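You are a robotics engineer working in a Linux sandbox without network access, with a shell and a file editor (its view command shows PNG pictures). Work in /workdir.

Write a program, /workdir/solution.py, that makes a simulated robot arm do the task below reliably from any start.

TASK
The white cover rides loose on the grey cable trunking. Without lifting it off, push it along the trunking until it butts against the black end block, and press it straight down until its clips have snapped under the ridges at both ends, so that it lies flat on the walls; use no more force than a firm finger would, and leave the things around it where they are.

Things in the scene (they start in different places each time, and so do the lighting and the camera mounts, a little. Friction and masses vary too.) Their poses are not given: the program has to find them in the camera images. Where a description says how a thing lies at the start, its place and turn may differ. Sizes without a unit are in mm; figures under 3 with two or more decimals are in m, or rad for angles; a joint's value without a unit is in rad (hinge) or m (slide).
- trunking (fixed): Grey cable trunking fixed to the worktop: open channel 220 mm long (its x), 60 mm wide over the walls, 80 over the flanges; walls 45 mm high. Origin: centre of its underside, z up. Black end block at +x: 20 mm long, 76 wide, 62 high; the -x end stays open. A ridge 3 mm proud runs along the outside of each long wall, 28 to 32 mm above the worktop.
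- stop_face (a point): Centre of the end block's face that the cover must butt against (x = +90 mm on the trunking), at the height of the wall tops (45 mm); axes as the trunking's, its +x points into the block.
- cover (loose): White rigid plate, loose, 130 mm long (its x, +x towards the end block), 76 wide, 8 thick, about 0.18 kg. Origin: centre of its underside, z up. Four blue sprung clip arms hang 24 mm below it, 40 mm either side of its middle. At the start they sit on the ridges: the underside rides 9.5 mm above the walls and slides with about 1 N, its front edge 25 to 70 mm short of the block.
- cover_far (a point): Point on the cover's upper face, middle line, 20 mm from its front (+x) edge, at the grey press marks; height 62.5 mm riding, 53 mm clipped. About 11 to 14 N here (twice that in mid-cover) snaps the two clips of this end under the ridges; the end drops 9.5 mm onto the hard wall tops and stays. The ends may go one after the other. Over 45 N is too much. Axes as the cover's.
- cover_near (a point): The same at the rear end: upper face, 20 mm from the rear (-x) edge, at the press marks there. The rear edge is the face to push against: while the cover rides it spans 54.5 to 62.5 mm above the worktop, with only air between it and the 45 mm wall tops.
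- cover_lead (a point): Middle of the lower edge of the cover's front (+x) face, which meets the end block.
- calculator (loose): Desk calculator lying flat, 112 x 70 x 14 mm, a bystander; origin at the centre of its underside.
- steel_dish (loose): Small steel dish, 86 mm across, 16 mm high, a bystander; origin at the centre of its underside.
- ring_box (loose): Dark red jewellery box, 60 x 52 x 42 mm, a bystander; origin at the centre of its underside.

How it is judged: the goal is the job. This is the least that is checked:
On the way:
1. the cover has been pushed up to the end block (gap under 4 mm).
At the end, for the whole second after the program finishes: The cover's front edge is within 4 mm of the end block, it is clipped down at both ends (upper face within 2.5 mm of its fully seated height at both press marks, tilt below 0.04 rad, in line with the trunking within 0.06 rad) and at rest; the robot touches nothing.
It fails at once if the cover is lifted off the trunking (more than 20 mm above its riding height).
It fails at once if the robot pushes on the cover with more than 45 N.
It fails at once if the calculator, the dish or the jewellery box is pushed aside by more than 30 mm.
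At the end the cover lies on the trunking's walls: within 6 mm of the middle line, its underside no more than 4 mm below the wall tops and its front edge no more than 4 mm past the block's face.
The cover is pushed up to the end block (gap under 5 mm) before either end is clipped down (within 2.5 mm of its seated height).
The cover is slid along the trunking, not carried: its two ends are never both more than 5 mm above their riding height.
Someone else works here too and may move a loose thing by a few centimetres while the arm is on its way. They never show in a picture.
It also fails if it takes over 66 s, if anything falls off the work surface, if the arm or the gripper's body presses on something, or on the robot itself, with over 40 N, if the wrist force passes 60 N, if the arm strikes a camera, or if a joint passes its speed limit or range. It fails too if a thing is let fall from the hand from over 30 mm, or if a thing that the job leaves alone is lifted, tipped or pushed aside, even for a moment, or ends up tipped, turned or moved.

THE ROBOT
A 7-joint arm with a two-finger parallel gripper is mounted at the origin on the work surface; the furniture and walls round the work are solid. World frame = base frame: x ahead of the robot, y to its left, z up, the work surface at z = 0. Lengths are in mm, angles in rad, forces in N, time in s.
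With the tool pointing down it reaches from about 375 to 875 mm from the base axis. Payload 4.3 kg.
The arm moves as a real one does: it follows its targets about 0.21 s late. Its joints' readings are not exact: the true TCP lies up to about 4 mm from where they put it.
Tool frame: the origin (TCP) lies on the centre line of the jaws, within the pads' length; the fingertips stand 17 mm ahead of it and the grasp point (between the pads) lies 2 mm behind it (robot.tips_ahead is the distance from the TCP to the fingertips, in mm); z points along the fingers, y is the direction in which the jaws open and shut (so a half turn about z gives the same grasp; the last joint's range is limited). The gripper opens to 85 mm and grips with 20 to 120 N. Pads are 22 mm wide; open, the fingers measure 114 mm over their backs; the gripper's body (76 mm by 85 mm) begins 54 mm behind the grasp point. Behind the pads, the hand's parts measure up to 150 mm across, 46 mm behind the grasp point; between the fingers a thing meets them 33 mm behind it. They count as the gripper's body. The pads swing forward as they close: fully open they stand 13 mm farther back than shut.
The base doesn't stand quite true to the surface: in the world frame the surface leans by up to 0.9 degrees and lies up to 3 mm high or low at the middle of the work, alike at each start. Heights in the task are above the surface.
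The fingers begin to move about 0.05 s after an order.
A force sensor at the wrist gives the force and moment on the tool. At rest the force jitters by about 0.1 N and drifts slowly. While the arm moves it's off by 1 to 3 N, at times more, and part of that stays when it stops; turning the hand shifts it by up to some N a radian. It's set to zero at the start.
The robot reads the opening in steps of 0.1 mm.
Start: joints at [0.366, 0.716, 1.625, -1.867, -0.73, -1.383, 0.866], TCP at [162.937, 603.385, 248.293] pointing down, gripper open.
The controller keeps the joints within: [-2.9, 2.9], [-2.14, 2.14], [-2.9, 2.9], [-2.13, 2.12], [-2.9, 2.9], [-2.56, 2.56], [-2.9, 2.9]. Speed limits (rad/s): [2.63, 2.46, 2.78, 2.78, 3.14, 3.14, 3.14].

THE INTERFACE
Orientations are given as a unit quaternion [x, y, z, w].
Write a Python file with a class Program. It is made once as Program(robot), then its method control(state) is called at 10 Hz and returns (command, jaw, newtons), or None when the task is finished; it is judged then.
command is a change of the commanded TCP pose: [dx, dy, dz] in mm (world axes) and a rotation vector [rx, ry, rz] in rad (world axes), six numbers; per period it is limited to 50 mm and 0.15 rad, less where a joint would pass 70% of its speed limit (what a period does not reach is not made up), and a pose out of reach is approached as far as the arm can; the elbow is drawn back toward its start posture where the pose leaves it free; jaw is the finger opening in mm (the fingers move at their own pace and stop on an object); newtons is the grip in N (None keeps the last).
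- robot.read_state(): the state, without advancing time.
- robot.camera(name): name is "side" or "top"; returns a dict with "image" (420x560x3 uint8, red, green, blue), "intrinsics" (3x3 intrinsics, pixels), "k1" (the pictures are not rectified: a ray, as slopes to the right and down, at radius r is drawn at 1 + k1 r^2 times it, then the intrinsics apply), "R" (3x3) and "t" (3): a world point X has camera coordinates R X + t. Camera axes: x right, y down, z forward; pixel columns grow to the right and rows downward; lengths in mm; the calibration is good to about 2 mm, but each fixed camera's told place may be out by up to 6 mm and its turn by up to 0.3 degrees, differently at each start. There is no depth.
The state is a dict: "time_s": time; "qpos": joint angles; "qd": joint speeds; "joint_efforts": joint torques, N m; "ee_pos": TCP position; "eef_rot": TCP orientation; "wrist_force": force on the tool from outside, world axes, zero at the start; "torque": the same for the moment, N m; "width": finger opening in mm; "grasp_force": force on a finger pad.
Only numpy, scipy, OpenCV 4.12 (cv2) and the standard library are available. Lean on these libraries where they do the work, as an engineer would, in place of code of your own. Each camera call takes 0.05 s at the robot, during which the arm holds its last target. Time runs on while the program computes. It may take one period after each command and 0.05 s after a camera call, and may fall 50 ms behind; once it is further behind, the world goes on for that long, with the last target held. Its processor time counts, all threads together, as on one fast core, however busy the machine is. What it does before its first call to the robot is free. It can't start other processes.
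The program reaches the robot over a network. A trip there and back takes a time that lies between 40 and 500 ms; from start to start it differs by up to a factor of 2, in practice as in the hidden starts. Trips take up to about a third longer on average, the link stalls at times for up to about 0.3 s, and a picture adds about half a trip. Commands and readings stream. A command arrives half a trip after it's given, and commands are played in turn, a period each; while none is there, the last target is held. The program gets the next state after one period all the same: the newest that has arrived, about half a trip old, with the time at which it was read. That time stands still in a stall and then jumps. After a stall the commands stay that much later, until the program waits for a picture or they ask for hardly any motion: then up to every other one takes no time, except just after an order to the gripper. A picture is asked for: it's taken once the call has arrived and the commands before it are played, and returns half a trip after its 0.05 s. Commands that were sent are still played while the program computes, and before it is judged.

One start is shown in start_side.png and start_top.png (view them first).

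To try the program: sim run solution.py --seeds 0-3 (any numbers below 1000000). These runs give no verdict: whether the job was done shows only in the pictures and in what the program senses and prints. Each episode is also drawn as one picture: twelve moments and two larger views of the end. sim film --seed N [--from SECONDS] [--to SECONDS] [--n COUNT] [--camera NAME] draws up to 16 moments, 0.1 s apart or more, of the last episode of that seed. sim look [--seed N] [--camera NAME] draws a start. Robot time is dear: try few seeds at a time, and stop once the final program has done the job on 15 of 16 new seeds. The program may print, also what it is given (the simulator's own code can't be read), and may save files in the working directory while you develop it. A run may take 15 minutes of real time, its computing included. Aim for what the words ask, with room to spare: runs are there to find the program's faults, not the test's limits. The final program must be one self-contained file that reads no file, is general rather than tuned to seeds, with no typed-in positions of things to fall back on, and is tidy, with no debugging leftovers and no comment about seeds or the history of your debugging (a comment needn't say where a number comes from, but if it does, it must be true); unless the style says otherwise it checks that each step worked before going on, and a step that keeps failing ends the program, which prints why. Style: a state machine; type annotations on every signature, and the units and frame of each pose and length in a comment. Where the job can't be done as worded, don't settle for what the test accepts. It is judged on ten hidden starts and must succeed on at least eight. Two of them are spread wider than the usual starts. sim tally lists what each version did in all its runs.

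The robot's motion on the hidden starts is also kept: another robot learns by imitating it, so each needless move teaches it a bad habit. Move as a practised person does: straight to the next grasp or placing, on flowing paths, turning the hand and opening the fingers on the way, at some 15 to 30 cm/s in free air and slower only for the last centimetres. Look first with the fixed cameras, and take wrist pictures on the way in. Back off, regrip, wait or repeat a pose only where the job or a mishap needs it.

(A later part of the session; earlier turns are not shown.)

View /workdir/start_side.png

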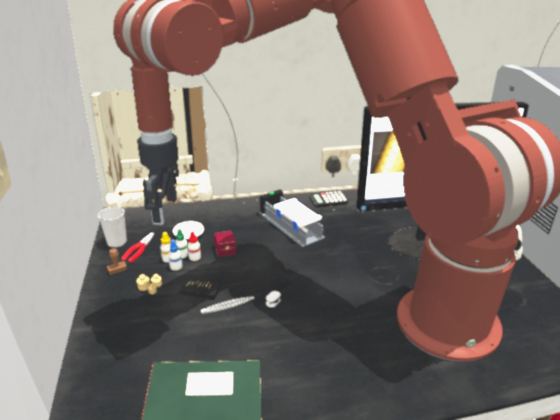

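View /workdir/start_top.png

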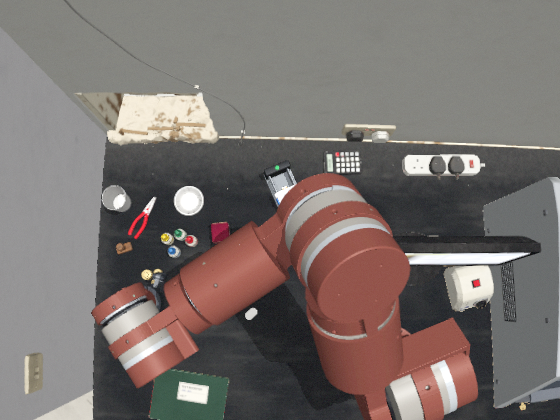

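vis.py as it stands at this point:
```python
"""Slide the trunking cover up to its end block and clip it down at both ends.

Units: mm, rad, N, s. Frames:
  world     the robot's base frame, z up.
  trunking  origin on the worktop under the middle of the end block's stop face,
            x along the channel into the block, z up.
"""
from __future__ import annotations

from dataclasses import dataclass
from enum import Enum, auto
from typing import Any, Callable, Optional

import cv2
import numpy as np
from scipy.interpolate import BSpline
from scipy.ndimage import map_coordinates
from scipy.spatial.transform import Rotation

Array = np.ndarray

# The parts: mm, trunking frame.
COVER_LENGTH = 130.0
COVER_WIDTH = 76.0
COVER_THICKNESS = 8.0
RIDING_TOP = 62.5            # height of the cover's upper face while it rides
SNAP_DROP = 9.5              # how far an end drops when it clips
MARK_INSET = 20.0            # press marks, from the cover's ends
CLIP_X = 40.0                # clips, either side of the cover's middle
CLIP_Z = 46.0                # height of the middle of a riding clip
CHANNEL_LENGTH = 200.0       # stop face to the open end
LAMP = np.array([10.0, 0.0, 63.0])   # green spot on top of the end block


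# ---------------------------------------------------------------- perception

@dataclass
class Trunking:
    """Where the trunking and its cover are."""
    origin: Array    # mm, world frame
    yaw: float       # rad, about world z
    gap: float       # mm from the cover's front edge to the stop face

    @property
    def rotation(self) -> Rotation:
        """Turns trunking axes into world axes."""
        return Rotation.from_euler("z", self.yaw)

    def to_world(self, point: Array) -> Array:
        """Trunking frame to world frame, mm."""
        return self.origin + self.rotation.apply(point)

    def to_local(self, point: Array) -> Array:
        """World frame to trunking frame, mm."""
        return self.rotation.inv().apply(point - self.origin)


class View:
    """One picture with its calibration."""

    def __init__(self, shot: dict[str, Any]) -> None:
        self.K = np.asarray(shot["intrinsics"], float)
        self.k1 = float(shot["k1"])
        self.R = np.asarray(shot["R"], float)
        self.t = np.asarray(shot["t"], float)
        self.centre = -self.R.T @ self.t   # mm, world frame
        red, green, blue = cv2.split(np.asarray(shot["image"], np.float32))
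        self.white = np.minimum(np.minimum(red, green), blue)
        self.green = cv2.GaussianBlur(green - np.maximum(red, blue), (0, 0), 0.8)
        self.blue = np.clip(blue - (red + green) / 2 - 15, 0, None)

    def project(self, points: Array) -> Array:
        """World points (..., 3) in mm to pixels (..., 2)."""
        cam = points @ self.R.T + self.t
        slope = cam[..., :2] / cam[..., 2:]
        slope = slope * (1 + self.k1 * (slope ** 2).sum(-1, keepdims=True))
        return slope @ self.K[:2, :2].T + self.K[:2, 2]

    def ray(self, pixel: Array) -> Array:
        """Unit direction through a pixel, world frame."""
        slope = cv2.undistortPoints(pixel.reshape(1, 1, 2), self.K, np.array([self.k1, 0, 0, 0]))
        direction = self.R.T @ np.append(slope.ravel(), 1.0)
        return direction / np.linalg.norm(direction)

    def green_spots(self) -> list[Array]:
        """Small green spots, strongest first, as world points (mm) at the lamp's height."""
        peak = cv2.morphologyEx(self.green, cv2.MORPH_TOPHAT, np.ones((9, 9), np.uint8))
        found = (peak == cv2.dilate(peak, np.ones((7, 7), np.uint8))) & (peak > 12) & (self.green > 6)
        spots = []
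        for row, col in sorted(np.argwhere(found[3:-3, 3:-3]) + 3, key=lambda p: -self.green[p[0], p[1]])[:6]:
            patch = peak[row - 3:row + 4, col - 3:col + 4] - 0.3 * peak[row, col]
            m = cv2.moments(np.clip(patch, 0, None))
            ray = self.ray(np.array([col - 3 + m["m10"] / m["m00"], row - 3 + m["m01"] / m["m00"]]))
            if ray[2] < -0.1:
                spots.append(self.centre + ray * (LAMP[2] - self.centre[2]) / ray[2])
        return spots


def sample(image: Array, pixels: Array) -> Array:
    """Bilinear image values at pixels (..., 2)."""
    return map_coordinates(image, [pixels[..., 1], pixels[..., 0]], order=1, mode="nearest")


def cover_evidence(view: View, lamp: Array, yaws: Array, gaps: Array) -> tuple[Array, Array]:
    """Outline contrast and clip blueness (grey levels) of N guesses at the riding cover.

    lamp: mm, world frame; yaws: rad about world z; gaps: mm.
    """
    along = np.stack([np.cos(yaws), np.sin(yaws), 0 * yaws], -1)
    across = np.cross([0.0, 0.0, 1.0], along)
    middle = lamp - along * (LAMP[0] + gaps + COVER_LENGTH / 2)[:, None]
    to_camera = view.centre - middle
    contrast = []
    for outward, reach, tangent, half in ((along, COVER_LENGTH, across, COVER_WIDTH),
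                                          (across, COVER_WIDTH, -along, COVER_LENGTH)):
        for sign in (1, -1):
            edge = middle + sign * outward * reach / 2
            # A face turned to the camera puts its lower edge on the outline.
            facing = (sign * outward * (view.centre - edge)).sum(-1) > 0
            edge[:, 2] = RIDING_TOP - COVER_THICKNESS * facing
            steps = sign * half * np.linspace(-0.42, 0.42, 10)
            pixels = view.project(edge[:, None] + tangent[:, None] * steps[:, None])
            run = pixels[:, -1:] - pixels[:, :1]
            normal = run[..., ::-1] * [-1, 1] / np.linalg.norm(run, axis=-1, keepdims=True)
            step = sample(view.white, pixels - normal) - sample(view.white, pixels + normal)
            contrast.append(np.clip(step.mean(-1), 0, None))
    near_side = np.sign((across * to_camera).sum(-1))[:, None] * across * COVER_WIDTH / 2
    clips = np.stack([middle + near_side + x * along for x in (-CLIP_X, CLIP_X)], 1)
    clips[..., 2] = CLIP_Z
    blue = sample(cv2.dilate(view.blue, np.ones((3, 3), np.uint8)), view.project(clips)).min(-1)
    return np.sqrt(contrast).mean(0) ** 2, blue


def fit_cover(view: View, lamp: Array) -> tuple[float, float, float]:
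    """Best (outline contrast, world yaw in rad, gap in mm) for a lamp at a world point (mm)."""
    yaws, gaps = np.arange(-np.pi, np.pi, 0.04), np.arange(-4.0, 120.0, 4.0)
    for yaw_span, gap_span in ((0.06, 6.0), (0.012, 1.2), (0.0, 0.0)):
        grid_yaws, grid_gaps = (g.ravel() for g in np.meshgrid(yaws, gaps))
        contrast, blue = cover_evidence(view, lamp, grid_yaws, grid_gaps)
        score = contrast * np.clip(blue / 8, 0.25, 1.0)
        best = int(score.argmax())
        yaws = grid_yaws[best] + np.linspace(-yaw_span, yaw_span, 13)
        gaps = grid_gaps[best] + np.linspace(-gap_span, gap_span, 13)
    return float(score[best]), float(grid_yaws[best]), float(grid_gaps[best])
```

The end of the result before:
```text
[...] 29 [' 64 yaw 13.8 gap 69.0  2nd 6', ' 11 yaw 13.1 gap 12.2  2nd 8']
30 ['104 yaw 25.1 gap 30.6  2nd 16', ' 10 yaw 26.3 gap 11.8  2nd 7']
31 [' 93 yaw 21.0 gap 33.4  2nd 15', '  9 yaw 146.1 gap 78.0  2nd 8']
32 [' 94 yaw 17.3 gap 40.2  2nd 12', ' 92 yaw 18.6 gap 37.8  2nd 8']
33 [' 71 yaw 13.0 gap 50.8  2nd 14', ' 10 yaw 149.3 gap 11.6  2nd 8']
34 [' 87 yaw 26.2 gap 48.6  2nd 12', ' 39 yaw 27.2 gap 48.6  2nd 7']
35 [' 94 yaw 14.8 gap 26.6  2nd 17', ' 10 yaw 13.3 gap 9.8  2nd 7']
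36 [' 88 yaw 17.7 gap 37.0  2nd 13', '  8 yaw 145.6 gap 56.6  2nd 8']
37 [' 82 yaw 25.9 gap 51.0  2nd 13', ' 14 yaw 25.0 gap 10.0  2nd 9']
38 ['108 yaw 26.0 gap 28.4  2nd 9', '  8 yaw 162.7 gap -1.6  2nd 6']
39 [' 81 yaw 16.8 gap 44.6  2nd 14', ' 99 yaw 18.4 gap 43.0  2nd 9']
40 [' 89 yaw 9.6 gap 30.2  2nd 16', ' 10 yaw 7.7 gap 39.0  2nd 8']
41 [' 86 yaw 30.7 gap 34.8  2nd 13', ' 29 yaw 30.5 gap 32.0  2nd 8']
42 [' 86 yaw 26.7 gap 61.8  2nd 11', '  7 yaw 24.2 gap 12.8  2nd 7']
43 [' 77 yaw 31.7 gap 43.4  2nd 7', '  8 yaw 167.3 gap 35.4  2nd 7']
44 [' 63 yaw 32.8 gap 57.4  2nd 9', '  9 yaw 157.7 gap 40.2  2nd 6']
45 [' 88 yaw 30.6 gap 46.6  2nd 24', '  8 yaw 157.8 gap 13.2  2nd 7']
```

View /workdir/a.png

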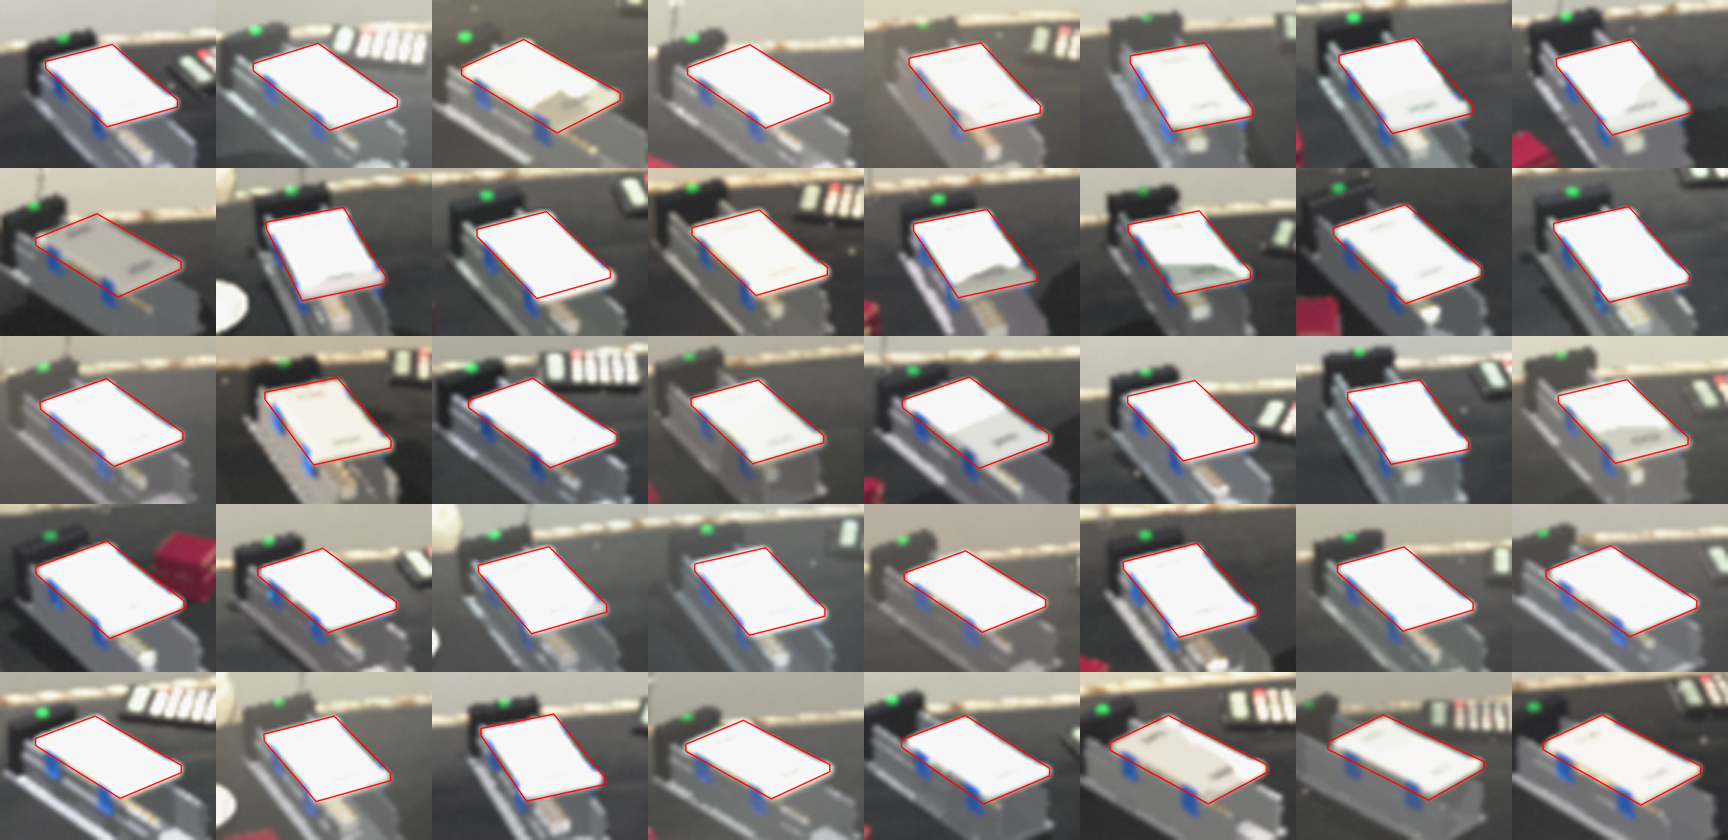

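```bash
cd /workdir; sed -i 's/10.0, 0.0, 63.0/10.0, 0.0, 62.0/; s|normal = run\[..., ::-1\] \* \[-1, 1\]|normal = 1.6 * run[..., ::-1] * [-1, 1]|' vis.py; python3 tv.py | head -30; cat > exp.py <<'E'

import pickle
np.set_printoptions(precision=1,suppress=True,linewidth=200)
class Program:
    def __init__(s,r): s.r=r; s.g=None; s.log=[]; s.pics=[]
    def control(s,st):
        s.st=st
        if s.g is None: s.g=s.run(); s.p=st['ee_pos'].copy(); s.R=Rotation.from_quat(st['eef_rot'])
        try: p,R,tag=next(s.g)
        except StopIteration:
            pickle.dump((s.log,s.pics),open('data/exp.pkl','wb')); return None
        c=np.r_[p-s.p,(R*s.R.inv()).as_rotvec()]; s.p=p; s.R=R
        s.log.append((tag,st['time_s'],s.T.to_local(p)-[0,0,17],s.T.to_local(st['ee_pos'])-[0,0,17],s.F(),st['qpos']))
        return c,0.,40.
    def F(s): return s.T.rotation.inv().apply(s.st['wrist_force'])
    def snap(s): s.pics.append({n:s.r.camera(n) for n in('side','top')})
    def go(s,l,n,tag,pics=()):
        p0,R0=s.p,s.R; p1=s.T.to_world(np.array(l,float)+[0,0,17]); rv=(s.Rg*R0.inv()).as_rotvec()
        for i in range(1,n+1):
            u=i/n; u=u*u*(3-2*u)
            if i in pics: s.snap()
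            yield p0+(p1-p0)*u,Rotation.from_rotvec(rv*u)*R0,tag
    def l(s): return s.T.to_local(s.p)-[0,0,17]
    def run(s):
        s.snap(); v=View(s.pics[0]['side']); t=View(s.pics[0]['top'])
        sc,yaw,gap,l=max([(*fit_cover(v,l),l) for l in v.green_spots()],key=lambda a:a[0])
        lt=t.green_spots()[0]; l=np.array([.8*lt[0]+.2*l[0],.5*(l[1]+lt[1]),62])
        s.T=T=Trunking(np.zeros(3),yaw,gap); T.origin=l-T.rotation.apply(LAMP); print(T)
        s.Rg=T.rotation*Rotation.from_euler('x',np.pi)
        x=-130-gap-30
        yield from s.go([x,0,100],25,'app',(9,12,15,18,25))
        yield from s.go([x,0,50],8,'down')
        yield from s.go([-155,0,50],12,'push')
        f0=s.F()
        while s.F()[0]-f0[0]>-6 and s.l()[0]<-125: yield from s.go(s.l()+[.6,0,0],1,'butt')
        yield from s.go(s.l(),6,'hold')
        xe=T.to_local(s.st['ee_pos'])[0]+11
        yield from s.go([xe-16,0,50],4,'back')
        yield from s.go([xe-16,0,74],6,'up')
        for x in (xe+20,xe+108):
            yield from s.go([x,0,74],9,'over')
            yield from s.go([x,0,69],4,'over')
            f0=s.F()
            while s.F()[2]-f0[2]<19 and s.l()[2]>42: yield from s.go(s.l()-[0,0,.5],1,'press')
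            yield from s.go([x,0,74],6,'up')
        yield from s.go([x,0,130],8,'up')
        s.snap()
E
cat vis.py exp.py > e1.py; sim run e1.py --seeds 1; python3 -c "
import pickle,numpy as np,cv2
np.set_printoptions(precision=1,suppress=True,linewidth=200)
L,P=pickle.load(open('data/exp.pkl','rb'))
for l in L: print(l[0],'%.2f'%l[1],*l[2:5])
print(L[-10][5])
cv2.imwrite('a.png',np.vstack([np.hstack([p[n]['image'][80:330,130:400,::-1] for p in P]) for n in ('side','top')]))
"
```

View /workdir/a.png

```text
data/s_10.pkl
   side 107 yaw 13.7 gap 43.0 [538.  289.8  62. ] [7, 6, 2] 0.13
   top 13 yaw -148.5 gap 94.4 [-94.8 651.6  62. ] [9, 8] 0.10
data/s_14.pkl
   side 58 yaw 33.0 gap 39.6 [585.1 431.8  62. ] [17, 10, 6, 1] 0.16
   top 74 yaw 31.8 gap 42.6 [582.2 436.7  62. ] [11] 0.07
data/s_15.pkl
   side 135 yaw 10.0 gap 40.0 [544.  437.1  62. ] [17, 16, 15, 14, 2] 0.20
   top 53 yaw 11.4 gap 41.6 [550.  440.3  62. ] [9, 8, 8] 0.13
data/s_18.pkl
   side 115 yaw 11.4 gap 26.6 [519.  366.6  62. ] [22, 12, 3] 0.13
   top 18 yaw -143.4 gap 91.2 [-69.2 649.8  62. ] [13, 13] 0.10
data/s_23.pkl
   side 116 yaw 12.4 gap 35.2 [537.7 301.5  62. ] [13, 7, 2] 0.13
   top 10 yaw 163.1 gap 5.4 [362.2 588.3  62. ] [9, 6] 0.10
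data/s_38.pkl
   side 149 yaw 27.0 gap 27.2 [521.1 274.2  62. ] [13, 9, 8, 5, 4] 0.20
   top 10 yaw 162.2 gap 46.4 [364.5 596.2  62. ] [8, 7, 5] 0.13
data/s_39.pkl
   side 113 yaw 17.9 gap 40.4 [576.4 446.4  62. ] [18, 13, 11, 6, 3] 0.19
   top 137 yaw 17.3 gap 45.0 [575.1 444.8  62. ] [13] 0.07
data/s_8.pkl
   side 104 yaw 31.8 gap 30.0 [461.2 359.8  62. ] [8, 6, 2] 0.13
   top 12 yaw -83.2 gap 88.8 [455.4 366.9  62. ] [10] 0.07
data/s_a.pkl
   side 129 yaw 36.3 gap 53.8 [525.7 362.1  62. ] [15, 10, 10, 3] 0.16
   top 11 yaw 33.5 gap 10.8 [521.8 375.2  62. ] [11, 6] 0.10
data/s_b.pkl
   side 141 yaw 9.4 gap 29.8 [503.9 398.3  62. ] [27, 19, 11, 3] 0.16
   top 20 yaw 6.9 gap 9.0 [522.3 394.   62. ] [13, 12] 0.10
seed 1: ran (24.99 s, 0.12 s of it while the program computed)
  peaks (forces smoothed over 0.04 s; joint_speed as a share of its limit): {'wrist_N': 44.74, 'joint_speed': 0.66}
  printed:
    Trunking(origin=array([514.5, 362.7,   0. ]), yaw=0.6344073464102102, gap=53.8)
seed 1 drawn, picture: /workdir/pics/film_11_1.png
1 run
app 0.00 [-141.   400.2  230.3] [-140.7  402.   230.9] [0. 0. 0.]
app 0.62 [-142.   394.7  228.5] [-140.7  402.1  230.9] [-0.  -0.1  0.1]
app 0.72 [-143.6  386.1  225.7] [-140.7  402.1  230.9] [-0.1  0.  -0. ]
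app 0.82 [-145.7  374.5  221.9] [-140.7  402.   230.9] [-0.2  0.5 -0.1]
app 0.92 [-148.3  360.2  217.3] [-139.9  400.9  230.8] [0.2 0.4 0.2]
app 1.02 [-151.3  343.7  211.9] [-140.9  396.6  229.1] [0.2 0.4 0.5]
app 1.12 [-154.7  325.1  205.9] [-143.7  387.1  225.9] [-0.3  0.5 -0.2]
app 1.22 [-158.4  304.9  199.3] [-145.7  374.7  222.2] [-0.   0.4 -0. ]
app 1.32 [-162.3  283.2  192.2] [-147.6  360.6  218. ] [0.  0.2 0.8]
app 1.88 [-166.4  260.5  184.8] [-156.9  305.5  200.7] [0.2 0.  0. ]
app 1.98 [-170.7  237.   177.2] [-157.4  306.5  200.7] [ 0.4 -0.3  0.5]
app 2.08 [-175.1  213.1  169.4] [-161.8  307.7  196.4] [0.5 1.3 0.5]
app 2.62 [-179.4  189.   161.5] [-170.4  254.   179.6] [0.1 0.3 0.1]
app 2.73 [-183.8  165.   153.7] [-170.5  253.7  178.8] [-0.1 -0.   0.3]
app 2.83 [-188.1  141.5  146.1] [-171.9  248.1  174.4] [0.2 1.3 0.9]
app 3.38 [-192.2  118.8  138.7] [-183.7  182.4  153.4] [-0.2  0.6 -0.1]
app 3.48 [-196.1   97.2  131.6] [-183.4  181.5  153.5] [0.3 0.3 0.2]
app 3.58 [-199.8   76.9  125. ] [-183.6  175.4  152.4] [ 0.   1.2 -0.1]
app 4.12 [-203.2   58.4  119. ] [-195.4  113.9  133.3] [-0.2  0.2 -0.1]
app 4.22 [-206.2   41.8  113.6] [-195.4  113.5  133.2] [ 0.   0.4 -0.1]
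app 4.33 [-208.8   27.6  109. ] [-196.1  107.   131.4] [-0.1  1.   0.8]
app 4.42 [-210.9   16.   105.2] [-198.4   93.6  127.2] [-0.4 -0.1  0.9]
app 4.53 [-212.5    7.3  102.4] [-202.    75.3  121.5] [ 1.1 -0.5  0.4]
app 4.62 [-213.5    1.9  100.6] [-205.3   59.1  116.1] [ 0.5 -0.8  0.1]
app 4.72 [-213.8    0.   100. ] [-207.9   46.1  111.3] [-0.  -0.5  0.3]
down 5.28 [-213.8    0.    97.9] [-213.    17.3  101.9] [0.2 0.2 0.4]
down 5.38 [-213.8    0.    92.2] [-213.1   16.8  102. ] [-0.2  0.3 -0.2]
down 5.47 [-213.8    0.    84.2] [-213.2   16.   101.8] [-0.3  0.4  0. ]
down 5.58 [-213.8    0.    75. ] [-213.3   14.8  100.9] [-0.1  0.2  0.2]
down 5.67 [-213.8    0.    65.8] [-213.2   13.4   98.3] [0.1 0.3 0.3]
down 5.78 [-213.8    0.    57.8] [-213.1   12.    93. ] [-0.1  0.4  0.3]
down 5.88 [-213.8    0.    52.1] [-213.4   12.    85.3] [-0.4  0.   0.3]
down 5.97 [-213.8    0.    50. ] [-213.9   12.8   76.2] [-0.8  0.5  0.1]
push 6.08 [-212.6    0.    50. ] [-214.4   13.6   67.1] [-0.3 -0.3  0.6]
push 6.17 [-209.4    0.    50. ] [-214.6   14.    59.5] [-0.4  0.3 -0.1]
push 6.28 [-204.6    0.    50. ] [-214.6   14.    54.3] [-0.2  0.2  0.3]
push 6.38 [-198.6    0.    50. ] [-214.6   13.8   51.9] [-0.2  0.5 -0. ]
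push 6.47 [-191.7    0.    50. ] [-214.6   13.8   51.3] [-0.4 -0.1  0.1]
push 6.58 [-184.4    0.    50. ] [-210.4   14.3   51.5] [-1.   0.6  0.5]
push 6.67 [-177.1   -0.    50. ] [-203.2   15.3   51.9] [-0.5  0.  -0. ]
push 6.78 [-170.2   -0.    50. ] [-197.6   15.3   51.8] [-0.5  0.5 -0.1]
push 6.88 [-164.2   -0.    50. ] [-191.3   13.6   51.5] [ 0.2 -0.2  0.1]
push 6.97 [-159.4   -0.    50. ] [-184.9   13.2   51.1] [-1.4  0.6  0.9]
push 7.08 [-156.2    0.    50. ] [-177.8   13.7   50.9] [-1.   0.4  1.4]
push 7.17 [-155.   -0.   50.] [-170.8   13.9   51. ] [-0.9  0.7  0.5]
butt 7.28 [-154.4   -0.    50. ] [-164.8   13.8   51. ] [-1.  -0.3  0.4]
butt 7.38 [-153.8   -0.    50. ] [-160.2   13.7   51. ] [-1.   0.3  0.8]
butt 7.47 [-153.2   -0.    50. ] [-157.1   13.9   50.9] [-0.8  0.2  1.2]
butt 7.58 [-152.6    0.    50. ] [-155.6   13.9   50.9] [-1.   0.1  0.7]
butt 7.67 [-152.    0.   50.] [-154.8   13.9   51. ] [-1.   0.   0.6]
butt 7.78 [-151.4    0.    50. ] [-154.1   13.9   51.2] [-0.9  0.1  0.7]
butt 7.88 [-150.8    0.    50. ] [-153.2   14.    51.2] [-0.8  0.1  0.5]
butt 7.97 [-150.2    0.    50. ] [-152.5   14.    51.1] [-0.8 -0.   0.6]
butt 8.07 [-149.6    0.    50. ] [-151.9   13.9   51. ] [-1.   0.2  0.9]
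butt 8.18 [-149.    0.   50.] [-151.2   13.9   51. ] [-0.7 -0.   0.8]
butt 8.28 [-148.4    0.    50. ] [-150.7   13.9   51. ] [-1.2  0.4  0.8]
butt 8.38 [-147.8    0.    50. ] [-150.1   13.9   50.9] [-1.2  0.3  1. ]
butt 8.47 [-147.2    0.    50. ] [-149.6   13.9   50.8] [-0.9  0.1  0.5]
butt 8.57 [-146.6    0.    50. ] [-149.1   13.9   50.7] [-1.2  0.1  0.7]
butt 8.68 [-146.    0.   50.] [-148.5   13.9   50.6] [-1.1  0.2  0.7]
butt 8.78 [-145.4    0.    50. ] [-147.9   13.9   50.5] [-1.1  0.2  0.4]
butt 8.88 [-144.8    0.    50. ] [-147.5   13.9   50.3] [-1.1  0.2  0.9]
butt 8.97 [-144.2    0.    50. ] [-147.    13.8   50.2] [-1.3  0.4  0.6]
butt 9.07 [-143.6    0.    50. ] [-146.5   13.9   50. ] [-1.3  0.2  0.7]
butt 9.18 [-143.    0.   50.] [-145.9   13.9   50. ] [-0.9 -0.1  0.5]
butt 9.28 [-142.4    0.    50. ] [-145.    13.9   50.5] [-0.6  0.2  0.1]
butt 9.38 [-141.8    0.    50. ] [-144.2   13.9   50.8] [-1.3 -0.4 -0.2]
butt 9.47 [-141.2    0.    50. ] [-143.5   13.9   51. ] [-0.8 -0.2 -0.1]
butt 9.58 [-140.6    0.    50. ] [-142.9   13.9   51. ] [-0.9 -0.  -0.3]
butt 9.68 [-140.    0.   50.] [-142.3   13.9   51. ] [-0.5 -0.1 -0.2]
butt 9.78 [-139.4    0.    50. ] [-141.7   13.9   51. ] [-0.9  0.1  0. ]
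butt 9.88 [-138.8    0.    50. ] [-141.    13.9   51. ] [-0.8 -0.1 -0.1]
butt 9.97 [-138.2    0.    50. ] [-140.5   13.9   51. ] [-0.8  0.  -0.4]
butt 10.08 [-137.6    0.    50. ] [-139.9   14.    51. ] [-0.6 -0.3 -0. ]
butt 10.18 [-137.    0.   50.] [-139.3   13.9   51.1] [-0.8 -0.   0. ]
butt 10.28 [-136.4    0.    50. ] [-138.7   13.9   51. ] [-0.8 -0.3 -0.5]
butt 10.38 [-135.8    0.    50. ] [-138.    13.9   51. ] [-0.7 -0.3 -0.3]
butt 10.47 [-135.2    0.    50. ] [-137.5   13.9   51. ] [-0.8 -0.2 -0.3]
butt 10.57 [-134.6    0.    50. ] [-136.9   13.9   51. ] [-0.9 -0.1 -0.2]
butt 10.68 [-134.    0.   50.] [-136.5   13.9   51. ] [-4.6 -0.5 -0. ]
hold 10.78 [-134.    0.   50.] [-136.3   13.8   51. ] [-9.1 -0.8  0.2]
hold 10.88 [-134.    0.   50.] [-136.3   13.7   50.9] [-13.1  -0.3   0.7]
hold 10.97 [-134.    0.   50.] [-136.2   13.7   50.8] [-17.7  -0.1   1.3]
hold 11.07 [-134.    0.   50.] [-136.1   13.8   50.8] [-24.    0.2   1.1]
hold 11.18 [-134.    0.   50.] [-136.    13.8   50.8] [-31.1   0.5   0.4]
hold 11.28 [-134.    0.   50.] [-135.9   13.8   51. ] [-38.5   1.1  -0.1]
back 11.38 [-135.1    0.    50. ] [-135.8   13.8   51.1] [-41.1   0.9   0. ]
back 11.47 [-137.4    0.    50. ] [-135.9   13.7   51.1] [-37.5   1.2  -0.1]
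back 11.57 [-139.8    0.    50. ] [-135.9   13.7   51.1] [-37.4   0.9  -0.3]
back 11.68 [-140.8    0.    50. ] [-136.    13.7   51.3] [-29.4   0.5  -0.5]
up 11.78 [-140.8    0.    51.8] [-136.2   13.7   51.6] [-19.1   0.1  -1. ]
up 11.88 [-140.8    0.    56.2] [-136.3   13.8   52. ] [-11.1  -0.8  -0.9]
up 11.97 [-140.8    0.    62. ] [-136.5   13.8   52.4] [-3.2 -0.9 -1.1]
up 12.07 [-140.8    0.    67.8] [-136.7   13.8   52.9] [-0.   0.  -0.4]
up 12.18 [-140.8    0.    72.2] [-137.6   13.7   54.1] [-0.5  0.2 -0.3]
up 12.28 [-140.8    0.    74. ] [-137.5   13.6   57.2] [ 0.2  0.2 -0.5]
over 12.38 [-139.6    0.    74. ] [-139.5   13.2   62.3] [-0.5 -0.1 -0.3]
over 12.47 [-136.3    0.    74. ] [-140.8   12.9   67.7] [-0.3  0.2  0.2]
over 12.57 [-131.5    0.    74. ] [-141.6   12.6   71.9] [0.  0.1 0.6]
over 12.68 [-125.8    0.    74. ] [-142.4   12.9   73.8] [-0.1  0.1  0.5]
over 12.78 [-119.8    0.    74. ] [-140.9   13.8   74.7] [-0.6  0.   0. ]
over 12.88 [-114.2   -0.    74. ] [-136.4   15.1   76.1] [-0.  0.  0.]
over 12.98 [-109.4    0.    74. ] [-130.9   16.    76.2] [-0.4 -0.3  0.2]
over 13.07 [-106.1    0.    74. ] [-126.1   15.2   75.5] [-0.1  0.6  0.2]
over 13.18 [-104.8   -0.    74. ] [-120.8   14.5   74.7] [-0.   0.4  0.2]
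over 13.28 [-104.8   -0.    73.2] [-115.4   14.3   74.5] [ 0.   0.2 -0. ]
over 13.38 [-104.8   -0.    71.5] [-110.5   14.2   74.7] [0.2 0.4 0.2]
over 13.47 [-104.8   -0.    69.8] [-107.1   14.1   74.7] [-0.4  0.2  0.3]
over 13.57 [-104.8   -0.    69. ] [-104.7   14.2   74.3] [-0.4  0.1  0.1]
press 13.68 [-104.8   -0.    68.5] [-102.1   14.2   73.8] [0.  0.  0.2]
press 13.78 [-104.8   -0.    68. ] [-103.4   13.8   72.4] [-0.1  0.   0.2]
press 13.88 [-104.8   -0.    67.5] [-105.5   13.5   70.9] [-0.2 -0.2  0.1]
press 13.97 [-104.8   -0.    67. ] [-105.7   13.7   70. ] [-0.  -0.2  0.2]
press 14.07 [-104.8   -0.    66.5] [-105.1   13.8   69.7] [0.1 0.3 0.3]
press 14.18 [-104.8   -0.    66. ] [-104.4   13.9   69.4] [0.  0.1 0.3]
press 14.28 [-104.8   -0.    65.5] [-104.4   13.9   68.8] [-0.1  0.2  0.1]
press 14.38 [-104.8   -0.    65. ] [-104.7   13.9   68.2] [-0.3  0.3  0.4]
press 14.47 [-104.8   -0.    64.5] [-104.7   13.9   67.6] [-0.1  0.3 -0.1]
press 14.57 [-104.8   -0.    64. ] [-104.6   13.9   67.2] [-0.1  0.3  0.1]
press 14.68 [-104.8   -0.    63.5] [-104.6   13.9   66.6] [ 0.   0.  -0.2]
press 14.78 [-104.8   -0.    63. ] [-104.6   14.    66.2] [-0.   0.  -0.1]
press 14.88 [-104.8   -0.    62.5] [-104.6   13.9   65.7] [-0.1  0.   0.2]
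press 14.97 [-104.8   -0.    62. ] [-104.5   13.9   65.4] [-0.1 -0.   0.3]
press 15.07 [-104.8   -0.    61.5] [-104.4   13.9   65. ] [0.  0.2 0.2]
press 15.18 [-104.8   -0.    61. ] [-104.3   13.9   64.7] [-0.5  0.1  0.7]
press 15.28 [-104.8   -0.    60.5] [-104.3   13.9   64.4] [-1.4  0.7  1.4]
press 15.38 [-104.8   -0.    60. ] [-104.2   13.9   64.2] [-2.2  0.3  2.1]
press 15.47 [-104.8   -0.    59.5] [-104.1   13.8   63.9] [-2.9  0.4  2.9]
press 15.57 [-104.8   -0.    59. ] [-104.1   13.8   63.3] [-2.9  0.8  4.8]
press 15.68 [-104.8   -0.    58.5] [-104.1   13.9   62.4] [-3.   1.3  8.5]
press 15.78 [-104.8   -0.    58. ] [-104.1   14.    61.6] [-1.5  1.5  2.9]
press 15.88 [-104.8   -0.    57.5] [-104.3   14.    60.9] [-1.4  1.5  3.4]
press 15.97 [-104.8   -0.    57. ] [-104.4   14.    60.3] [-1.4  1.8  3.9]
press 16.08 [-104.8   -0.    56.5] [-104.5   14.    59.7] [-1.8  1.7  2.6]
press 16.18 [-104.8   -0.    56. ] [-104.5   13.9   59.2] [-0.4  0.1  0.2]
press 16.27 [-104.8   -0.    55.5] [-104.5   13.8   58.6] [-0.2 -0.   1.2]
press 16.38 [-104.8   -0.    55. ] [-104.5   13.8   58.1] [-0.3  0.   0.6]
press 16.48 [-104.8   -0.    54.5] [-104.6   13.9   57.6] [-0.3  0.1  0.1]
press 16.57 [-104.8   -0.    54. ] [-104.5   13.9   57.2] [-0.8 -0.1  7. ]
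press 16.68 [-104.8   -0.    53.5] [-104.5   13.8   56.8] [-1.9  0.2 10.8]
up 16.78 [-104.8   -0.    55. ] [-104.4   13.8   56.5] [-3.7  1.5 19.8]
up 16.88 [-104.8   -0.    58.8] [-104.2   13.8   56. ] [-0.3  0.2  0.2]
up 16.98 [-104.8   -0.    63.8] [-104.5   13.9   55.2] [-0.3  0.   0. ]
up 17.07 [-104.8   -0.    68.7] [-104.7   13.9   54.9] [ 0.9 -1.4  8.9]
up 17.18 [-104.8   -0.    72.5] [-104.6   14.1   54.9] [-1.9 -1.8  7.7]
up 17.27 [-104.8   -0.    74. ] [-104.5   14.2   56.4] [-0.2  0.2 -0.1]
over 17.38 [-101.8   -0.    74. ] [-106.2   13.6   60.9] [-0.6 -0.2 -0.7]
over 17.48 [-93.7   0.   74. ] [-106.7   13.8   66.7] [-0.   0.   0.1]
over 17.57 [-82.   0.  74.] [-106.7   13.7   71.6] [-0.4  0.2 -0. ]
over 17.68 [-68.1   0.   74. ] [-105.4   13.5   74.2] [-0.8  0.1  0.1]
over 17.77 [-53.5  -0.   74. ] [-101.2   13.8   75.9] [-0.8  0.1  0.2]
over 17.88 [-39.6  -0.   74. ] [-93.6  14.6  76.8] [-0.6 -0.2  0.4]
over 17.98 [-27.9  -0.   74. ] [-82.4  14.5  76.3] [-0.5  0.1  0.3]
over 18.07 [-19.8   0.   74. ] [-69.3  14.5  75.1] [0.5 0.3 0.6]
over 18.18 [-16.8  -0.   74. ] [-55.7  14.8  74.2] [-0.2 -0.   0.1]
over 18.27 [-16.8  -0.   73.2] [-42.4  14.8  73.9] [ 0.4 -0.   0.1]
over 18.38 [-16.8  -0.   71.5] [-30.5  14.9  73.9] [ 0.1 -0.4  0.4]
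over 18.48 [-16.8  -0.   69.8] [-21.9  14.9  73.9] [0.  0.  0.4]
over 18.57 [-16.8  -0.   69. ] [-16.9  14.9  73.8] [-0.5  0.2 -0.3]
press 18.68 [-16.8  -0.   68.5] [-11.7  14.6  74.9] [-0.1 -0.4  0. ]
press 18.77 [-16.8  -0.   68. ] [-9.5 14.3 74.8] [0.1 0.1 0.2]
press 18.88 [-16.8  -0.   67.5] [-11.9  14.   72.7] [-0.3  0.1  0.4]
press 18.98 [-16.8  -0.   67. ] [-15.4  13.9  70.4] [-0.2  0.2  0. ]
press 19.07 [-16.8  -0.   66.5] [-16.5  13.9  69.5] [-0.3 -0.2 -0.1]
press 19.18 [-16.8  -0.   66. ] [-16.   14.   69.3] [-0.3  0.1  0.2]
press 19.27 [-16.8  -0.   65.5] [-15.9  14.   69. ] [-0.  -0.2 -0. ]
press 19.38 [-16.8  -0.   65. ] [-16.3  13.9  68.2] [-0.2 -0.2  0. ]
press 19.48 [-16.8  -0.   64.5] [-16.6  13.9  67.5] [0.  0.1 0. ]
press 19.57 [-16.8  -0.   64. ] [-16.6  13.9  67. ] [ 0.1 -0.   0.1]
press 19.68 [-16.8  -0.   63.5] [-16.6  14.   66.6] [-0.4  0.2  0.3]
press 19.77 [-16.8  -0.   63. ] [-16.5  14.   66.1] [-0.2 -0.2 -0.2]
press 19.88 [-16.8  -0.   62.5] [-16.6  13.9  65.6] [ 0.  -0.   0.1]
press 19.98 [-16.8  -0.   62. ] [-16.6  13.9  65.1] [-0.4  0.   0.1]
press 20.07 [-16.8  -0.   61.5] [-16.6  14.   64.6] [-0.5  0.   0.2]
press 20.18 [-16.8  -0.   61. ] [-16.6  14.   64.1] [-0.2  0.4  0.3]
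press 20.27 [-16.8  -0.   60.5] [-16.6  13.9  63.6] [0.  0.3 0.2]
press 20.38 [-16.8  -0.   60. ] [-16.6  13.9  63.1] [ 0.1 -0.1  0.3]
press 20.48 [-16.8  -0.   59.5] [-16.6  13.9  62.5] [-0.1  0.  -0.1]
press 20.57 [-16.8  -0.   59. ] [-16.6  13.9  62.1] [-0.3  0.  -0. ]
press 20.68 [-16.8  -0.   58.5] [-16.6  13.9  61.6] [-0.2 -0.1  0.3]
press 20.77 [-16.8  -0.   58. ] [-16.6  13.9  61.1] [-0.2  0.1  0.3]
press 20.88 [-16.8  -0.   57.5] [-16.6  13.9  60.6] [-0.5 -0.1 -0. ]
press 20.98 [-16.8  -0.   57. ] [-16.6  13.9  60.1] [-0.1 -0.1  0.1]
press 21.07 [-16.8  -0.   56.5] [-16.6  14.   59.6] [-0.4  0.1  0.2]
press 21.18 [-16.8  -0.   56. ] [-16.6  14.   59.1] [0.1 0.1 0. ]
press 21.27 [-16.8  -0.   55.5] [-16.6  13.9  58.6] [0.  0.1 0.3]
press 21.38 [-16.8  -0.   55. ] [-16.6  13.9  58.1] [-0.4 -0.1  0.2]
press 21.48 [-16.8  -0.   54.5] [-16.6  13.9  57.6] [0.1 0.2 0.4]
press 21.57 [-16.8  -0.   54. ] [-16.6  13.9  57.1] [-0.3  0.2  0.2]
press 21.68 [-16.8  -0.   53.5] [-16.6  14.   56.6] [0.  0.  0.5]
up 21.77 [-16.8  -0.   55. ] [-16.6  13.9  56.2] [-5.5  1.2 21.5]
up 21.88 [-16.8  -0.   58.8] [-16.3  13.9  56.2] [-6.7 -0.1 27.6]
up 21.98 [-16.8  -0.   63.8] [-16.1  13.9  56.1] [-11.7   2.   44.8]
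up 22.07 [-16.8  -0.   68.7] [-16.2  13.9  56.2] [-7.9  0.1 29.4]
up 22.18 [-16.8  -0.   72.5] [-16.4  14.   56.7] [-0.1  0.2 -0.1]
up 22.27 [-16.8  -0.   74. ] [-16.8  13.6  58. ] [ 0.  -0.4  0.1]
up 22.38 [-16.8  -0.   76.4] [-17.2  13.9  61.4] [-0.5 -0.2 -0.1]
up 22.48 [-16.8  -0.   82.8] [-17.5  14.4  66.8] [0.1 0.  0.2]
up 22.57 [-16.8  -0.   91.7] [-16.9  14.   71.9] [0.4 0.4 0.3]
up 22.68 [-16.8  -0.  102. ] [-16.7  13.5  74.9] [ 0.1 -0.2  0.3]
up 22.77 [-16.8  -0.  112.3] [-17.7  13.6  77.4] [ 0.3 -0.2 -0.1]
up 22.88 [-16.8  -0.  121.2] [-19.2  14.   81.9] [ 0.1  0.1 -0.1]
up 22.98 [-16.8  -0.  127.6] [-19.8  14.3  89.8] [-0.2 -0.1 -0.1]
up 23.07 [-16.8  -0.  130. ] [-18.2  14.2 100.7] [ 0.2  0.6 -0.2]
[ 0.1  0.7  1.  -1.9 -0.8 -0.9  0.8]
```

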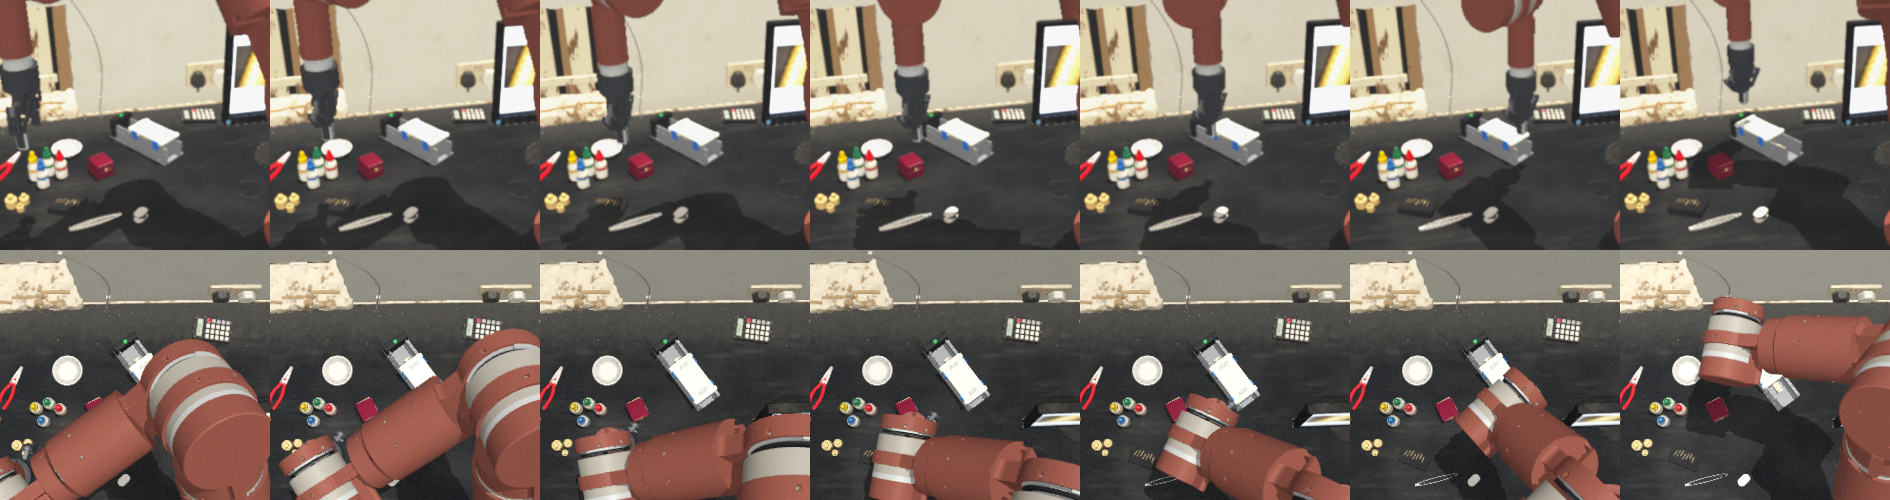

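```bash
cd /workdir; python3 -c "
import pickle,numpy as np,cv2
np.set_printoptions(precision=2,suppress=True,linewidth=200)
L,P=pickle.load(open('data/exp.pkl','rb'))
for l in L[:45]+L[45::12]: print(l[0],'%.2f'%l[1],l[3],l[5])
"
```

View /workdir/pics/film_11_1.png

```text
app 0.00 [-140.69  402.05  230.89] [ 0.37  0.72  1.62 -1.87 -0.73 -1.38  0.87]
app 0.62 [-140.68  402.09  230.93] [ 0.37  0.72  1.62 -1.87 -0.73 -1.38  0.87]
app 0.72 [-140.68  402.08  230.91] [ 0.37  0.72  1.62 -1.87 -0.73 -1.38  0.87]
app 0.82 [-140.67  402.01  230.9 ] [ 0.37  0.72  1.62 -1.87 -0.73 -1.38  0.87]
app 0.92 [-139.91  400.86  230.78] [ 0.36  0.72  1.63 -1.87 -0.73 -1.38  0.87]
app 1.02 [-140.95  396.65  229.13] [ 0.35  0.71  1.63 -1.88 -0.73 -1.37  0.88]
app 1.12 [-143.66  387.13  225.88] [ 0.33  0.7   1.63 -1.91 -0.72 -1.35  0.89]
app 1.22 [-145.72  374.71  222.2 ] [ 0.3   0.69  1.64 -1.94 -0.71 -1.33  0.9 ]
app 1.32 [-147.64  360.56  218.03] [ 0.27  0.67  1.65 -1.98 -0.7  -1.3   0.92]
app 1.88 [-156.9   305.46  200.74] [ 0.14  0.61  1.68 -2.11 -0.66 -1.2   0.97]
app 1.98 [-157.41  306.46  200.65] [ 0.14  0.61  1.67 -2.11 -0.66 -1.19  0.97]
app 2.08 [-161.81  307.67  196.37] [ 0.15  0.58  1.63 -2.11 -0.63 -1.15  0.93]
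app 2.62 [-170.39  254.04  179.62] [ 0.37  0.36  1.11 -2.12 -0.41 -0.91  0.66]
app 2.73 [-170.51  253.67  178.81] [ 0.38  0.36  1.1  -2.12 -0.41 -0.9   0.65]
app 2.83 [-171.85  248.1   174.36] [ 0.4   0.36  1.05 -2.12 -0.39 -0.88  0.62]
app 3.38 [-183.7   182.42  153.37] [ 0.64  0.34  0.58 -2.12 -0.26 -0.77  0.44]
app 3.48 [-183.42  181.53  153.52] [ 0.64  0.34  0.58 -2.12 -0.26 -0.76  0.44]
app 3.58 [-183.6   175.41  152.36] [ 0.66  0.34  0.54 -2.12 -0.24 -0.75  0.42]
app 4.12 [-195.39  113.9   133.3 ] [ 0.78  0.37  0.23 -2.12 -0.13 -0.67  0.28]
app 4.22 [-195.45  113.45  133.23] [ 0.79  0.37  0.23 -2.12 -0.13 -0.67  0.28]
app 4.33 [-196.14  107.04  131.37] [ 0.79  0.38  0.2  -2.12 -0.12 -0.66  0.26]
app 4.42 [-198.4    93.64  127.22] [ 0.81  0.39  0.15 -2.12 -0.09 -0.65  0.23]
app 4.53 [-201.98   75.27  121.51] [ 0.82  0.41  0.09 -2.12 -0.06 -0.63  0.19]
app 4.62 [-205.27   59.07  116.06] [ 0.82  0.42  0.04 -2.12 -0.03 -0.61  0.15]
app 4.72 [-207.85   46.09  111.3 ] [ 0.82  0.44  0.01 -2.12 -0.   -0.6   0.12]
down 5.28 [-213.04   17.28  101.88] [ 0.81  0.46 -0.06 -2.12  0.05 -0.57  0.05]
down 5.38 [-213.1    16.78  101.95] [ 0.81  0.46 -0.06 -2.12  0.05 -0.57  0.04]
down 5.47 [-213.18   15.99  101.81] [ 0.81  0.47 -0.06 -2.12  0.05 -0.57  0.04]
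down 5.58 [-213.27   14.84  100.9 ] [ 0.81  0.47 -0.07 -2.12  0.06 -0.56  0.04]
down 5.67 [-213.2    13.41   98.26] [ 0.81  0.47 -0.07 -2.12  0.06 -0.56  0.03]
down 5.78 [-213.06   12.03   93.02] [ 0.81  0.49 -0.08 -2.12  0.07 -0.54  0.02]
down 5.88 [-213.42   12.01   85.27] [ 0.82  0.51 -0.09 -2.12  0.08 -0.53  0.01]
down 5.97 [-213.92   12.77   76.16] [ 0.82  0.53 -0.1  -2.12  0.1  -0.51 -0.  ]
push 6.08 [-214.38   13.6    67.11] [ 0.83  0.55 -0.1  -2.12  0.12 -0.49 -0.02]
push 6.17 [-214.56   14.02   59.47] [ 0.84  0.57 -0.11 -2.12  0.13 -0.47 -0.03]
push 6.28 [-214.64   14.01   54.28] [ 0.84  0.58 -0.11 -2.12  0.14 -0.46 -0.04]
push 6.38 [-214.62   13.84   51.92] [ 0.84  0.59 -0.11 -2.12  0.14 -0.45 -0.04]
push 6.47 [-214.64   13.83   51.28] [ 0.84  0.59 -0.11 -2.12  0.14 -0.45 -0.04]
push 6.58 [-210.36   14.32   51.51] [ 0.84  0.59 -0.11 -2.11  0.14 -0.45 -0.04]
push 6.67 [-203.23   15.3    51.86] [ 0.84  0.6  -0.11 -2.1   0.14 -0.46 -0.04]
push 6.78 [-197.62   15.27   51.78] [ 0.84  0.61 -0.11 -2.08  0.14 -0.47 -0.04]
push 6.88 [-191.32   13.61   51.51] [ 0.83  0.61 -0.11 -2.07  0.14 -0.48 -0.04]
push 6.97 [-184.93   13.23   51.06] [ 0.83  0.62 -0.11 -2.05  0.13 -0.49 -0.04]
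push 7.08 [-177.81   13.75   50.89] [ 0.82  0.63 -0.1  -2.03  0.13 -0.5  -0.03]
push 7.17 [-170.83   13.95   50.96] [ 0.82  0.63 -0.1  -2.01  0.12 -0.51 -0.03]
butt 7.28 [-164.8    13.82   51.03] [ 0.81  0.64 -0.1  -2.    0.12 -0.52 -0.03]
butt 8.47 [-149.55   13.91   50.85] [ 0.79  0.65 -0.08 -1.97  0.09 -0.54 -0.01]
butt 9.68 [-142.3    13.93   50.98] [ 0.77  0.64 -0.04 -1.96  0.05 -0.55  0.03]
hold 10.88 [-136.31   13.7    50.89] [ 0.73  0.64  0.   -1.96 -0.01 -0.56  0.08]
up 12.07 [-136.71   13.81   52.9 ] [ 0.71  0.63  0.03 -1.98 -0.04 -0.55  0.11]
over 13.28 [-115.42   14.33   74.48] [ 0.68  0.6   0.07 -1.92 -0.07 -0.63  0.13]
press 14.47 [-104.73   13.9    67.62] [ 0.57  0.6   0.21 -1.95 -0.2  -0.63  0.26]
press 15.68 [-104.15   13.9    62.4 ] [ 0.54  0.6   0.25 -1.97 -0.25 -0.61  0.3 ]
up 16.88 [-104.19   13.82   56.03] [ 0.54  0.61  0.26 -1.97 -0.26 -0.6   0.31]
over 18.07 [-69.26  14.53  75.12] [ 0.49  0.61  0.32 -1.88 -0.29 -0.7   0.32]
press 19.27 [-15.88  13.98  68.96] [ 0.24  0.68  0.68 -1.85 -0.57 -0.82  0.56]
press 20.48 [-16.63  13.93  62.52] [ 0.12  0.71  0.85 -1.91 -0.7  -0.86  0.68]
press 21.68 [-16.59  13.97  56.58] [ 0.07  0.74  0.93 -1.94 -0.77 -0.89  0.74]
up 22.88 [-19.22  13.97  81.88] [ 0.01  0.71  1.02 -1.94 -0.75 -0.95  0.74]
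```

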